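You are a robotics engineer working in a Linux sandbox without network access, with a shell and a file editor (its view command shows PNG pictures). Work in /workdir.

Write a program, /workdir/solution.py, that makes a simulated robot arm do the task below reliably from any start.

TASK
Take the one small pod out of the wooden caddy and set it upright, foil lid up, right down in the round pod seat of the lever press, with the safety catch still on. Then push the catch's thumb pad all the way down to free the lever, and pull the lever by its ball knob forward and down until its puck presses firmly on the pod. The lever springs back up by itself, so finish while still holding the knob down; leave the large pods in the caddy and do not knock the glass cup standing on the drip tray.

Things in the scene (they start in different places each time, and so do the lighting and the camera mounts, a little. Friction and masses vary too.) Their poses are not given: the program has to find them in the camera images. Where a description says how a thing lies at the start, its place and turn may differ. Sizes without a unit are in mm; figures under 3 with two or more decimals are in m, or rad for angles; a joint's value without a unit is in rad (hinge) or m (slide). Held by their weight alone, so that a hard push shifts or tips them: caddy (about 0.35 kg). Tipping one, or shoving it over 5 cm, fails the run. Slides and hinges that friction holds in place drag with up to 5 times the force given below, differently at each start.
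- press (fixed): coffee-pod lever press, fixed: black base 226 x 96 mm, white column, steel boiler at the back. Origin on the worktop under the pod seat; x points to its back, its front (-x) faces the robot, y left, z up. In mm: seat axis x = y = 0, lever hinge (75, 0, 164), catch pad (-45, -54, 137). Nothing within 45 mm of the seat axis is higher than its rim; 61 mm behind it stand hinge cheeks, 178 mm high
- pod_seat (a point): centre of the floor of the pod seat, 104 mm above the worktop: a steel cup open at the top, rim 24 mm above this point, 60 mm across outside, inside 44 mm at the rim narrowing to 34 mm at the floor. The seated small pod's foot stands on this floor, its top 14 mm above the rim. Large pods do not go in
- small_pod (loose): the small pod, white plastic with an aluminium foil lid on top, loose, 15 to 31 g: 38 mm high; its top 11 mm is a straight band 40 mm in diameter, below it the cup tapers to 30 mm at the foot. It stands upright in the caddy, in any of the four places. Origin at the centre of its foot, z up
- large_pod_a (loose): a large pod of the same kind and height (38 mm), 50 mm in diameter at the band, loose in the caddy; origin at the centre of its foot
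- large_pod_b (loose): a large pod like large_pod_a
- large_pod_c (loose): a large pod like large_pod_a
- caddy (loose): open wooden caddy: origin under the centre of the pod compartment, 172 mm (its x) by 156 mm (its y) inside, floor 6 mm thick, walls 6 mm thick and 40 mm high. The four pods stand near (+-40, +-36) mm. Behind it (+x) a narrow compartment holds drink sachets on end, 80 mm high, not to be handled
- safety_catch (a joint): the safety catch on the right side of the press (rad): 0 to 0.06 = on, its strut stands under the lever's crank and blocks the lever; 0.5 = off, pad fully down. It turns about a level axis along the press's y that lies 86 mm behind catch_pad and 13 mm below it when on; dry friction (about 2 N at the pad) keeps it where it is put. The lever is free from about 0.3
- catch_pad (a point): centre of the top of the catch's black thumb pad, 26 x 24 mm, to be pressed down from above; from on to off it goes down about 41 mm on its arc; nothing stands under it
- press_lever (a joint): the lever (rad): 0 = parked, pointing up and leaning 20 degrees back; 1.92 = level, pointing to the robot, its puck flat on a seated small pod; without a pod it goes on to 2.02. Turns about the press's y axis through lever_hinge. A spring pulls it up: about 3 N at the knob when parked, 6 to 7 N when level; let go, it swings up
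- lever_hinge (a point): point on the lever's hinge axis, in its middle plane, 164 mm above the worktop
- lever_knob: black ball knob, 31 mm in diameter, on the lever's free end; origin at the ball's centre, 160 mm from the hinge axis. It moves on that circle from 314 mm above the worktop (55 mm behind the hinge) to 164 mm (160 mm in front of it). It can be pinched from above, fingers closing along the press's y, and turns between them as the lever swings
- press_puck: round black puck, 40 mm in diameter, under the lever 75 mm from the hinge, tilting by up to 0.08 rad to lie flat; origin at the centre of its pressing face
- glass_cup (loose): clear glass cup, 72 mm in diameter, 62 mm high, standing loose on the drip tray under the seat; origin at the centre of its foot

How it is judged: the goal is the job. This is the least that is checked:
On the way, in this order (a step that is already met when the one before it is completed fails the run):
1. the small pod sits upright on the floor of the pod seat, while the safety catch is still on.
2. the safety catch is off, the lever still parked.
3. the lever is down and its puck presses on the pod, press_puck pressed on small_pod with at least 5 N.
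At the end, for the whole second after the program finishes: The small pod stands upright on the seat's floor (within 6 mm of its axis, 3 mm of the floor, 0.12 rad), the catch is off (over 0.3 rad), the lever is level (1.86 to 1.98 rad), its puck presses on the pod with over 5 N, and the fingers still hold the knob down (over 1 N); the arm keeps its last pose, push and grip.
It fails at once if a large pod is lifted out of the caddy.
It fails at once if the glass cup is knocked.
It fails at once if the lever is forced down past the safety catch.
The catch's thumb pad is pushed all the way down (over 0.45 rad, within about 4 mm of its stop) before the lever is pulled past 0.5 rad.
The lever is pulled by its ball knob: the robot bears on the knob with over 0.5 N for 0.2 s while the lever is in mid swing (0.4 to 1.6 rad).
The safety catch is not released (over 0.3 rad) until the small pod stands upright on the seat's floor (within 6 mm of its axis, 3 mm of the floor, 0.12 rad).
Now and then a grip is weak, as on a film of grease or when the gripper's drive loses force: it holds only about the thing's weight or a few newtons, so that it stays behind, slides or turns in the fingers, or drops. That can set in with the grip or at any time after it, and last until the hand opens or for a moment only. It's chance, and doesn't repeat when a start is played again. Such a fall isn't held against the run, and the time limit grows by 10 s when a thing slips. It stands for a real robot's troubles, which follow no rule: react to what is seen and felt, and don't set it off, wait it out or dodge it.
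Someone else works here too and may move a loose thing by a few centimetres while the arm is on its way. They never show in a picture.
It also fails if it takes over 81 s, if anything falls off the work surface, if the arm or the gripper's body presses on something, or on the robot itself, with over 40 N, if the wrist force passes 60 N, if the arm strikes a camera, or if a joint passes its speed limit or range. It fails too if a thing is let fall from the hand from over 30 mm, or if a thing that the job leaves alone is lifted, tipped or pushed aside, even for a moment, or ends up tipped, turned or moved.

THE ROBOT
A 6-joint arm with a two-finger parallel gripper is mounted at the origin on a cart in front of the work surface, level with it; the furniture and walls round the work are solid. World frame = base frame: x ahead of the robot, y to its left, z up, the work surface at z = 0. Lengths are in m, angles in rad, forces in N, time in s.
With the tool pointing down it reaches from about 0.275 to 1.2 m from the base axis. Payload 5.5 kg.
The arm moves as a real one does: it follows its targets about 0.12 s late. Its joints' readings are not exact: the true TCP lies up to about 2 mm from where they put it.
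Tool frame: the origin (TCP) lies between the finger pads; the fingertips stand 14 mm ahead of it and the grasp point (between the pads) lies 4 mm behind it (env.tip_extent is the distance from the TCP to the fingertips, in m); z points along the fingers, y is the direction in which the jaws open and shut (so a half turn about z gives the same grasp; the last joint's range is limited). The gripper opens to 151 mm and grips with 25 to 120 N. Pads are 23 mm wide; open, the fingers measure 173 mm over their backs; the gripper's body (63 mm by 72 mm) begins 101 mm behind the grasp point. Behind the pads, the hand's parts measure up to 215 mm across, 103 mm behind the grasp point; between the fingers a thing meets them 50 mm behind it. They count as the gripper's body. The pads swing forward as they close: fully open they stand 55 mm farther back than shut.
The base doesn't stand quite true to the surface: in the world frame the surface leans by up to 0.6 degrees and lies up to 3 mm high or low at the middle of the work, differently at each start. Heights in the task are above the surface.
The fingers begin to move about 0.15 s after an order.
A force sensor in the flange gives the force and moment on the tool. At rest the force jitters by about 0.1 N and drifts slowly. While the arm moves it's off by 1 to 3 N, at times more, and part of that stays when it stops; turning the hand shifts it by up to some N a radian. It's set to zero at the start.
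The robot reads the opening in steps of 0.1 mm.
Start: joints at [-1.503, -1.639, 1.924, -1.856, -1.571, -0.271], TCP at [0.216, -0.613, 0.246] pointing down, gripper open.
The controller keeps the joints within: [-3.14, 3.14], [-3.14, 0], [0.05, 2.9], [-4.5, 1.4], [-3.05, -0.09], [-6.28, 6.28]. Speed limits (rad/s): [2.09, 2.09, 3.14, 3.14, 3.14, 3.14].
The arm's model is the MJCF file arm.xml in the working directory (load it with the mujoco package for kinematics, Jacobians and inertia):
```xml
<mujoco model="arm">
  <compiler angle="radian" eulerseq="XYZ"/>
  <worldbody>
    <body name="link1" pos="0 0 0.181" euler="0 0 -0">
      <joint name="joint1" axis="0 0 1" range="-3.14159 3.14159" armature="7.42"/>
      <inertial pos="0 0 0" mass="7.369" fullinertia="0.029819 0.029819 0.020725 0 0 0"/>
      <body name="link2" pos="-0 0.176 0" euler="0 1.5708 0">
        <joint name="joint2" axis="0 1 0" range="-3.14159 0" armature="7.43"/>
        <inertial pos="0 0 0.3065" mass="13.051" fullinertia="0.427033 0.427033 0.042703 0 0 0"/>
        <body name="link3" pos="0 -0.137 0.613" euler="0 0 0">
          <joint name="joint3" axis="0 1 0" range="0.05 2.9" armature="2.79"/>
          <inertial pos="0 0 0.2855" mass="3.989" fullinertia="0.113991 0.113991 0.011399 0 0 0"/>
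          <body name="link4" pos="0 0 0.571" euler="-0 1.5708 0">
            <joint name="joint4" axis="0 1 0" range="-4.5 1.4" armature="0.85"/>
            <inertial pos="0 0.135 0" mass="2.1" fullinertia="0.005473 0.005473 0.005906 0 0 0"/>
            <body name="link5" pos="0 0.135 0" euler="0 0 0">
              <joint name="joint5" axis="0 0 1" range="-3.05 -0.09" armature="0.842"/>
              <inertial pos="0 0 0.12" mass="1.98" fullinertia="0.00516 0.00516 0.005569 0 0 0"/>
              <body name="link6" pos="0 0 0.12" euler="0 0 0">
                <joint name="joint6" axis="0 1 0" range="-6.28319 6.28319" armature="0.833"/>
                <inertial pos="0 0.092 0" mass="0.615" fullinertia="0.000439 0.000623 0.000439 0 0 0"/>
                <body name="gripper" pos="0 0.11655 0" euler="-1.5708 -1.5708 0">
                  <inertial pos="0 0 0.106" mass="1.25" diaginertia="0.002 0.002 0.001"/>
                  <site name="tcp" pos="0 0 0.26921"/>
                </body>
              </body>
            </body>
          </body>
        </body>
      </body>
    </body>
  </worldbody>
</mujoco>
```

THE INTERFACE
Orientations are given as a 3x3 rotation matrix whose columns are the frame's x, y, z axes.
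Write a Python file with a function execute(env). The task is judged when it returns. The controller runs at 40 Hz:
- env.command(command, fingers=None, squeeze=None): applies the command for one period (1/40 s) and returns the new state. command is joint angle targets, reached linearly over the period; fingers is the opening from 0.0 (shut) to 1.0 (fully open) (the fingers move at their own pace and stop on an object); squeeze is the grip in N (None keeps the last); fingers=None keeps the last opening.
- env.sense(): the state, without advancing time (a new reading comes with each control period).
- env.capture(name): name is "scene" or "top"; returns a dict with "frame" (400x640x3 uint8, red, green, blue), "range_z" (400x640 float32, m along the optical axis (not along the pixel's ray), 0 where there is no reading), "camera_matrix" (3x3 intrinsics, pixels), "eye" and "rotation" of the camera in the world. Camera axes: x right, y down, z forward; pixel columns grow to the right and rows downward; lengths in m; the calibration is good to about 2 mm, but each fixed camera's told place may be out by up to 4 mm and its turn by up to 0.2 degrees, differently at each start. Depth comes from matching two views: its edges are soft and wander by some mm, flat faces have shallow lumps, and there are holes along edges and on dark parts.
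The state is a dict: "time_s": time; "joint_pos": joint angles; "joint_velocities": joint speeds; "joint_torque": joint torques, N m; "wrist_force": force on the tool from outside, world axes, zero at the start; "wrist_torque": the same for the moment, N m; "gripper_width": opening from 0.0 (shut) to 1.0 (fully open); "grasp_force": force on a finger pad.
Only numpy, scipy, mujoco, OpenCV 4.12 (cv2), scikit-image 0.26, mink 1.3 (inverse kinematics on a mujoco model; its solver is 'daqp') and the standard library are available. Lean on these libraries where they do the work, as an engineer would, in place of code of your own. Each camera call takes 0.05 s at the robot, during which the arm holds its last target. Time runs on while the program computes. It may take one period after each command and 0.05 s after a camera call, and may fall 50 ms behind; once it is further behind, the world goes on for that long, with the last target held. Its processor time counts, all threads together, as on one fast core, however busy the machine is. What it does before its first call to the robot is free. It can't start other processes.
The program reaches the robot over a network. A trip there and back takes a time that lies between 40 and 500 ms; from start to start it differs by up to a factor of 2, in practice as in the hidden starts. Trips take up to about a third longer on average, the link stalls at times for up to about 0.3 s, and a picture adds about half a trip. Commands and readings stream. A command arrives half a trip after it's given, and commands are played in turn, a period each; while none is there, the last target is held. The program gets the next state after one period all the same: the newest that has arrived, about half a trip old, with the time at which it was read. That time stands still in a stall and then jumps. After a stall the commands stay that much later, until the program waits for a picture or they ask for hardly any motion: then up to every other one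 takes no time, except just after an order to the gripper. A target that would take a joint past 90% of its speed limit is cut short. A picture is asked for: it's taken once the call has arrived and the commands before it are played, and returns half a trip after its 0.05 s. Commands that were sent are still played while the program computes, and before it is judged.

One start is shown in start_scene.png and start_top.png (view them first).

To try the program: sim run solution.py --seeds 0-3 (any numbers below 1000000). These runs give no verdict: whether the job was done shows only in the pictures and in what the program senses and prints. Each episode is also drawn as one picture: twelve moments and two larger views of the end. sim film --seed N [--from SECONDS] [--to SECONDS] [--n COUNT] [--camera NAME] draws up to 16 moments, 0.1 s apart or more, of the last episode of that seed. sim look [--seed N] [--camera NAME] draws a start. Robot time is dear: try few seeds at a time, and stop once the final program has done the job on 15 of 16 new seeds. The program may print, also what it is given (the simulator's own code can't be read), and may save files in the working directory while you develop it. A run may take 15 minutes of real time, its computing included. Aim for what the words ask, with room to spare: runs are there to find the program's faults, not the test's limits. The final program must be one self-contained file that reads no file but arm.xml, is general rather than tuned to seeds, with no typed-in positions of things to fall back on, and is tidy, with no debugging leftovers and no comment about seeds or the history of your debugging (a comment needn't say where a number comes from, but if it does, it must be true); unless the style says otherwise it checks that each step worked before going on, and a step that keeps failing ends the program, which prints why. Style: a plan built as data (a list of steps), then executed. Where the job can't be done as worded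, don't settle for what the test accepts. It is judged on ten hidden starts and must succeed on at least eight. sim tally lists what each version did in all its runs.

View /workdir/start_scene.png

View /workdir/start_top.png

```bash
cd /workdir; ls -la; sim --help; sim run --help; sim look --help; sim film --help; nproc
```

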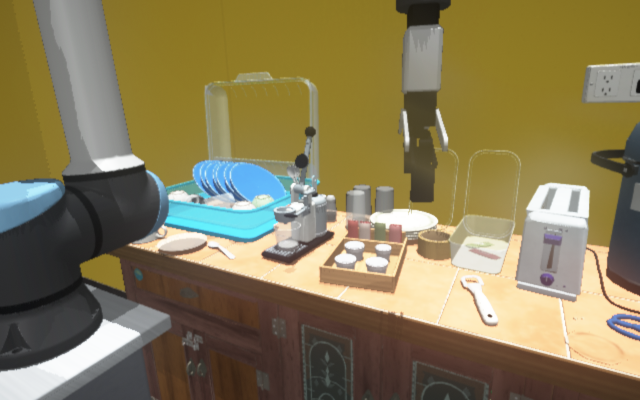

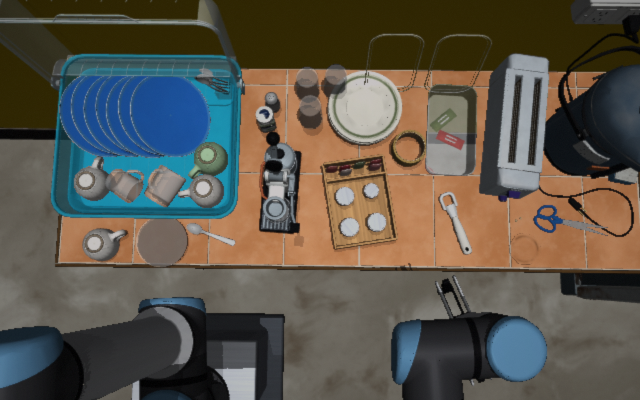

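```text
total 608
drwxr-xr-x  3 agent agent   4096 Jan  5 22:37 .
drwxr-xr-x 23 root  root    4096 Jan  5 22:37 ..
-rw-r--r--  1 agent agent   1917 Jan  1  1970 arm.xml
drwxr-xr-x  2 agent agent   4096 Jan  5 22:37 pics
-rw-r--r--  1 agent agent 273819 Jan  1  1970 start_scene.png
-rw-r--r--  1 agent agent 329160 Jan  1  1970 start_top.png
usage: sim [-h] {run,look,film,tally} ...

positional arguments:
  {run,look,film,tally}

options:
  -h, --help            show this help message and exit
usage: sim run [-h] [--seeds SEEDS] [--film] program

positional arguments:
  program

options:
  -h, --help     show this help message and exit
  --seeds SEEDS
  --film
usage: sim look [-h] [--seed SEED] [--camera CAMERA]

options:
  -h, --help       show this help message and exit
  --seed SEED
  --camera CAMERA
usage: sim film [-h] [--seed SEED] [--from START] [--to STOP] [--n N]
                [--camera CAMERA]

options:
  -h, --help       show this help message and exit
  --seed SEED
  --from START
  --to STOP
  --n N
  --camera CAMERA
4
```

```bash
cd /workdir; mkdir -p data; cat > grab.py <<'E'
import numpy as np, pickle, os
def execute(env):
    d={'top':[], 'scene':[]}
    print(env.sense(), env.tip_extent)
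    for i in range(4):
        for n in d:
            d[n].append(env.capture(n)); print(n, env.sense()['time_s'],end='; ')
    e=d['top'][0]['eye']
    name='data/g_%d.pkl'%(abs(e[0]*1e7)%1e6)
    pickle.dump(d,open(name,'wb')); print(name)
    for n in d: print({k:v for k,v in d[n][0].items() if k not in('frame','range_z')})
E
time sim run grab.py --seeds 0-7; ls data pics
```

```text
seed 0: ran (2.33 s)
  peaks (forces smoothed over 0.04 s; joint_speed as a share of its limit): {'wrist_N': 0.04, 'joint_speed': 0.0}
  printed:
    {'time_s': 0.0, 'joint_pos': array([-1.50301027, -1.63870551,  1.92421959, -1.85629612, -1.57079971,
           -0.27102666]), 'joint_velocities': array([ 3.23088893e-04, -9.68451997e-05, -7.65378452e-04, -2.27201716e-04,
            2.69988248e-04, -1.74252801e-04]), 'joint_torque': array([-1.67042953e-01, -3.99357519e+01, -4.72570819e+01, -4.58014564e+00,
           -3.35278908e-03,  1.08567354e-02]), 'wrist_force': array([0., 0., 0.]), 'wrist_torque': array([-5.75990504e-05, -8.10437040e-04,  4.90241794e-04]), 'grasp_force': 0.0, 'gripper_width': 1.0001591511936339} 0.014
    top 0.1; scene 0.2333; top 0.3583; scene 0.4917; top 0.6167; scene 0.75; top 0.875; scene 1.0; data/g_407644.pkl
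    {'camera_matrix': array([[562.88319893,   0.        , 318.54557769],
           [  0.        , 562.88319893, 194.4777055 ],
           [  0.        ,   0.        ,   1.        ]]), 'eye': array([ 0.34076442, -0.3246996 ,  1.49991086]), 'rotation': array([[ 0.0040681 , -0.99198952,  0.12625466],
           [-0.99998586, -0.00360313,  0.00391095],
           [-0.00342471, -0.12626879, -0.99199015]])}
    {'camera_matrix': array([[365.92469841,   0.        , 318.33759197],
           [  0.        , 365.92469841, 193.98057919],
           [  0.        ,   0.        ,   1.        ]]), 'eye': array([-0.25066259, -0.74926869,  0.40331485]), 'rotation': array([[ 0.46885672, -0.2309628 ,  0.85254299],
           [-0.88257754, -0.08417369,  0.46257072],
           [-0.03507494, -0.96931469, -0.24330798]])}
seed 1: ran (2.18 s)
  peaks (forces smoothed over 0.04 s; joint_speed as a share of its limit): {'wrist_N': 0.04, 'joint_speed': 0.0}
  printed:
    {'time_s': 0.0, 'joint_pos': array([-1.50299783, -1.63869405,  1.92420217, -1.85630861, -1.5707962 ,
           -0.27099374]), 'joint_velocities': array([-0.0001623 , -0.00023903, -0.00018101, -0.00025218,  0.00034702,
            0.00069727]), 'joint_torque': array([ 3.70769510e-01, -4.04332091e+01, -4.71545673e+01, -4.55916818e+00,
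            5.32167853e-02,  2.54348213e-02]), 'wrist_force': array([0., 0., 0.]), 'wrist_torque': array([0.00939343, 0.00626192, 0.00353955]), 'grasp_force': 0.0, 'gripper_width': 1.0001591511936339} 0.014
    top 0.0917; scene 0.2083; top 0.3167; scene 0.425; top 0.5333; scene 0.65; top 0.7583; scene 0.8667; data/g_551319.pkl
    {'camera_matrix': array([[562.88319893,   0.        , 318.54557769],
           [  0.        , 562.88319893, 194.4777055 ],
           [  0.        ,   0.        ,   1.        ]]), 'eye': array([ 0.35513191, -0.32697829,  1.49532837]), 'rotation': array([[-0.01924274, -0.99542862,  0.09354992],
           [-0.99979238,  0.01853072, -0.00847394],
           [ 0.00670165, -0.09369356, -0.99557853]])}
    {'camera_matrix': array([[365.92469841,   0.        , 318.33759197],
           [  0.        , 365.92469841, 193.98057919],
           [  0.        ,   0.        ,   1.        ]]), 'eye': array([-0.23202743, -0.72899263,  0.41353233]), 'rotation': array([[ 0.47426724, -0.22985325,  0.84984591],
           [-0.88035063, -0.11581052,  0.45996814],
           [-0.00730408, -0.9663102 , -0.25727659]])}
seed 2: ran (2.23 s)
  peaks (forces smoothed over 0.04 s; joint_speed as a share of its limit): {'wrist_N': 0.03, 'joint_speed': 0.0}
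  printed:
    {'time_s': 0.0, 'joint_pos': array([-1.50298097, -1.63869367,  1.9242102 , -1.85629725, -1.57080983,
           -0.27098379]), 'joint_velocities': array([-0.00040766, -0.00034783,  0.00037214,  0.00017856,  0.00096869,
           -0.00052461]), 'joint_torque': array([-2.91497841e-01, -3.98917147e+01, -4.72768367e+01, -4.58501049e+00,
           -7.17550666e-03, -1.96183524e-02]), 'wrist_force': array([0., 0., 0.]), 'wrist_torque': array([-0.0001442 ,  0.00136466,  0.00102908]), 'grasp_force': 0.0, 'gripper_width': 1.0001591511936339} 0.014
    top 0.1; scene 0.2167; top 0.3333; scene 0.4417; top 0.5667; scene 0.675; top 0.7917; scene 0.9083; data/g_245974.pkl
    {'camera_matrix': array([[562.88319893,   0.        , 318.54557769],
           [  0.        , 562.88319893, 194.4777055 ],
           [  0.        ,   0.        ,   1.        ]]), 'eye': array([ 0.32459744, -0.34491425,  1.51993709]), 'rotation': array([[-0.02892852, -0.99191381,  0.12357239],
           [-0.99949876,  0.03029461,  0.00918997],
           [-0.01285924, -0.1232446 , -0.99229301]])}
    {'camera_matrix': array([[365.92469841,   0.        , 318.33759197],
           [  0.        , 365.92469841, 193.98057919],
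           [  0.        ,   0.        ,   1.        ]]), 'eye': array([-0.25547924, -0.75177913,  0.40857796]), 'rotation': array([[ 0.47263604, -0.2239132 ,  0.85233682],
           [-0.8812564 , -0.11841258,  0.45756488],
           [-0.00152741, -0.96738893, -0.25329099]])}
seed 3: ran (2.19 s)
  peaks (forces smoothed over 0.04 s; joint_speed as a share of its limit): {'wrist_N': 0.04, 'joint_speed': 0.0}
  printed:
    {'time_s': 0.0, 'joint_pos': array([-1.50299314, -1.63869593,  1.92419783, -1.85629871, -1.57077936,
           -0.27100046]), 'joint_velocities': array([-2.61681046e-04,  2.64819918e-04, -3.32059634e-05,  2.71762098e-04,
           -1.14778656e-04, -2.43971288e-04]), 'joint_torque': array([-4.75077224e-01, -4.03119710e+01, -4.72090913e+01, -4.54007706e+00,
           -1.90397402e-02, -3.81579527e-03]), 'wrist_force': array([0., 0., 0.]), 'wrist_torque': array([-0.00739492,  0.00115825,  0.00563734]), 'grasp_force': 0.0, 'gripper_width': 1.0001591511936339} 0.014
    top 0.0917; scene 0.2083; top 0.3167; scene 0.425; top 0.5417; scene 0.65; top 0.7583; scene 0.875; data/g_277230.pkl
    {'camera_matrix': array([[562.88319893,   0.        , 318.54557769],
           [  0.        , 562.88319893, 194.4777055 ],
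           [  0.        ,   0.        ,   1.        ]]), 'eye': array([ 0.32772301, -0.33927553,  1.512234  ]), 'rotation': array([[-0.01246122, -0.99279486,  0.11917667],
           [-0.99988954,  0.01333765,  0.00655922],
           [-0.0081015 , -0.11908177, -0.9928514 ]])}
    {'camera_matrix': array([[365.92469841,   0.        , 318.33759197],
           [  0.        , 365.92469841, 193.98057919],
           [  0.        ,   0.        ,   1.        ]]), 'eye': array([-0.2499353 , -0.73888881,  0.40657998]), 'rotation': array([[ 0.49792827, -0.19263221,  0.84555323],
           [-0.86677188, -0.14182408,  0.47811341],
           [ 0.02781977, -0.97096795, -0.23758641]])}
seed 4: ran (2.19 s)
  peaks (forces smoothed over 0.04 s; joint_speed as a share of its limit): {'wrist_N': 0.03, 'joint_speed': 0.0}
  printed:
    {'time_s': 0.0, 'joint_pos': array([-1.50299497, -1.63869356,  1.92420679, -1.85628879, -1.57079343,
           -0.27100128]), 'joint_velocities': array([ 0.00013058,  0.00021469, -0.00063044, -0.00017886, -0.00095313,
            0.00017568]), 'joint_torque': array([ 3.16375569e-01, -4.05923736e+01, -4.71537167e+01, -4.54905811e+00,
           -5.83073470e-03, -1.49925514e-02]), 'wrist_force': array([0., 0., 0.]), 'wrist_torque': array([ 0.0013118 , -0.00245351,  0.0114812 ]), 'grasp_force': 0.0, 'gripper_width': 1.0001591511936339} 0.014
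    top 0.1; scene 0.2083; top 0.3167; scene 0.425; top 0.5417; scene 0.65; top 0.7667; scene 0.875; data/g_533058.pkl
    {'camera_matrix': array([[562.88319893,   0.        , 318.54557769],
           [  0.        , 562.88319893, 194.4777055 ],
           [  0.        ,   0.        ,   1.        ]]), 'eye': array([ 0.35330588, -0.32666554,  1.49555232]), 'rotation': array([[-0.03141016, -0.99197445,  0.1224749 ],
           [-0.99948237,  0.03031986, -0.0107563 ],
           [ 0.00695655, -0.12274936, -0.99241332]])}
    {'camera_matrix': array([[365.92469841,   0.        , 318.33759197],
           [  0.        , 365.92469841, 193.98057919],
           [  0.        ,   0.        ,   1.        ]]), 'eye': array([-0.23660809, -0.72552611,  0.43524955]), 'rotation': array([[ 0.46450242, -0.25158312,  0.84908388],
           [-0.88556274, -0.13630864,  0.44407048],
           [ 0.00401683, -0.95818886, -0.28610833]])}
seed 5: ran (2.39 s)
  peaks (forces smoothed over 0.04 s; joint_speed as a share of its limit): {'wrist_N': 0.03, 'joint_speed': 0.0}
  printed:
    {'time_s': 0.0, 'joint_pos': array([-1.50299214, -1.63870679,  1.9242035 , -1.85631779, -1.57079126,
           -0.27101684]), 'joint_velocities': array([-5.93629992e-05,  6.98414088e-04, -3.81532260e-04, -4.82177214e-04,
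            3.73944221e-04, -9.87773672e-05]), 'joint_torque': array([-2.81987408e-01, -3.98150143e+01, -4.73375974e+01, -4.56706314e+00,
           -3.34060174e-02,  1.25494395e-02]), 'wrist_force': array([0., 0., 0.]), 'wrist_torque': array([-0.0110494 , -0.0038862 , -0.00094267]), 'grasp_force': 0.0, 'gripper_width': 1.0001591511936339} 0.014
    top 0.1083; scene 0.25; top 0.3833; scene 0.525; top 0.6583; scene 0.8; top 0.9333; scene 1.0667; data/g_186091.pkl
    {'camera_matrix': array([[562.88319893,   0.        , 318.54557769],
           [  0.        , 562.88319893, 194.4777055 ],
           [  0.        ,   0.        ,   1.        ]]), 'eye': array([ 0.31860912, -0.3418205 ,  1.52028698]), 'rotation': array([[-0.01841972, -0.99088681,  0.13343177],
           [-0.99980504,  0.01920394,  0.00459264],
           [-0.0071132 , -0.13332116, -0.99104736]])}
    {'camera_matrix': array([[365.92469841,   0.        , 318.33759197],
           [  0.        , 365.92469841, 193.98057919],
           [  0.        ,   0.        ,   1.        ]]), 'eye': array([-0.24471063, -0.72408143,  0.40084047]), 'rotation': array([[ 0.46144395, -0.20106147,  0.86408551],
           [-0.88691944, -0.08143145,  0.45468981],
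           [-0.02105686, -0.9761881 , -0.21590137]])}
seed 6: ran (2.41 s)
  peaks (forces smoothed over 0.04 s; joint_speed as a share of its limit): {'wrist_N': 0.05, 'joint_speed': 0.0}
  printed:
    {'time_s': 0.0, 'joint_pos': array([-1.50301145, -1.6387088 ,  1.9242029 , -1.85630399, -1.57081391,
           -0.27098614]), 'joint_velocities': array([-3.64283156e-04,  5.28916797e-04,  6.58801504e-04, -5.50328180e-04,
            2.51389571e-04,  8.39188465e-05]), 'joint_torque': array([ 2.19972847e-01, -4.02990881e+01, -4.72071002e+01, -4.53457362e+00,
            4.72180784e-02,  1.22972260e-02]), 'wrist_force': array([0., 0., 0.]), 'wrist_torque': array([ 0.00136666, -0.00739444,  0.00509874]), 'grasp_force': 0.0, 'gripper_width': 1.0001591511936339} 0.014
    top 0.1167; scene 0.25; top 0.3917; scene 0.5167; top 0.6667; scene 0.8083; top 0.9417; scene 1.0833; data/g_378410.pkl
    {'camera_matrix': array([[562.88319893,   0.        , 318.54557769],
           [  0.        , 562.88319893, 194.4777055 ],
           [  0.        ,   0.        ,   1.        ]]), 'eye': array([ 0.33784104, -0.35062363,  1.52415478]), 'rotation': array([[ 0.02296067, -0.99347235,  0.11173856],
           [-0.99972465, -0.02227533,  0.00737819],
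           [-0.00484102, -0.1118772 , -0.99371025]])}
    {'camera_matrix': array([[365.92469841,   0.        , 318.33759197],
           [  0.        , 365.92469841, 193.98057919],
           [  0.        ,   0.        ,   1.        ]]), 'eye': array([-0.23038835, -0.7215818 ,  0.43536887]), 'rotation': array([[ 0.46449864, -0.24154836,  0.85199495],
           [-0.88522436, -0.09962036,  0.45437168],
           [-0.02487669, -0.96526171, -0.26009802]])}
seed 7: ran (2.19 s)
  peaks (forces smoothed over 0.04 s; joint_speed as a share of its limit): {'wrist_N': 0.05, 'joint_speed': 0.0}
  printed:
    {'time_s': 0.0, 'joint_pos': array([-1.50300689, -1.63869317,  1.92420036, -1.85632261, -1.57079351,
           -0.27101282]), 'joint_velocities': array([-2.76082964e-04,  9.79861134e-05, -2.05809428e-04, -1.98946277e-04,
            6.38515568e-04, -2.06917948e-04]), 'joint_torque': array([-4.52374094e-01, -3.98028225e+01, -4.73154094e+01, -4.52570072e+00,
           -3.75230613e-02, -3.79002872e-02]), 'wrist_force': array([0., 0., 0.]), 'wrist_torque': array([ 0.00871379, -0.00303726, -0.00804547]), 'grasp_force': 0.0, 'gripper_width': 1.0001591511936339} 0.014
    top 0.0917; scene 0.2083; top 0.3167; scene 0.425; top 0.5417; scene 0.65; top 0.7583; scene 0.875; data/g_375916.pkl
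    {'camera_matrix': array([[562.88319893,   0.        , 318.54557769],
           [  0.        , 562.88319893, 194.4777055 ],
           [  0.        ,   0.        ,   1.        ]]), 'eye': array([ 0.33759168, -0.32992036,  1.49119557]), 'rotation': array([[-0.01668551, -0.99359533,  0.11175831],
           [-0.99970792,  0.01462398, -0.0192408 ],
           [ 0.01748322, -0.11204671, -0.99354913]])}
    {'camera_matrix': array([[365.92469841,   0.        , 318.33759197],
           [  0.        , 365.92469841, 193.98057919],
           [  0.        ,   0.        ,   1.        ]]), 'eye': array([-0.26599671, -0.74523894,  0.39553976]), 'rotation': array([[ 0.45146706, -0.19217872,  0.87134656],
           [-0.89208232, -0.07625816,  0.44539177],
           [-0.01914753, -0.97839258, -0.20586728]])}
8 run
data:
g_186091.pkl
g_245974.pkl
g_277230.pkl
g_375916.pkl
g_378410.pkl
g_407644.pkl
g_533058.pkl
g_551319.pkl

pics:

real	0m19.428s
user	0m0.016s
sys	0m0.004s
```

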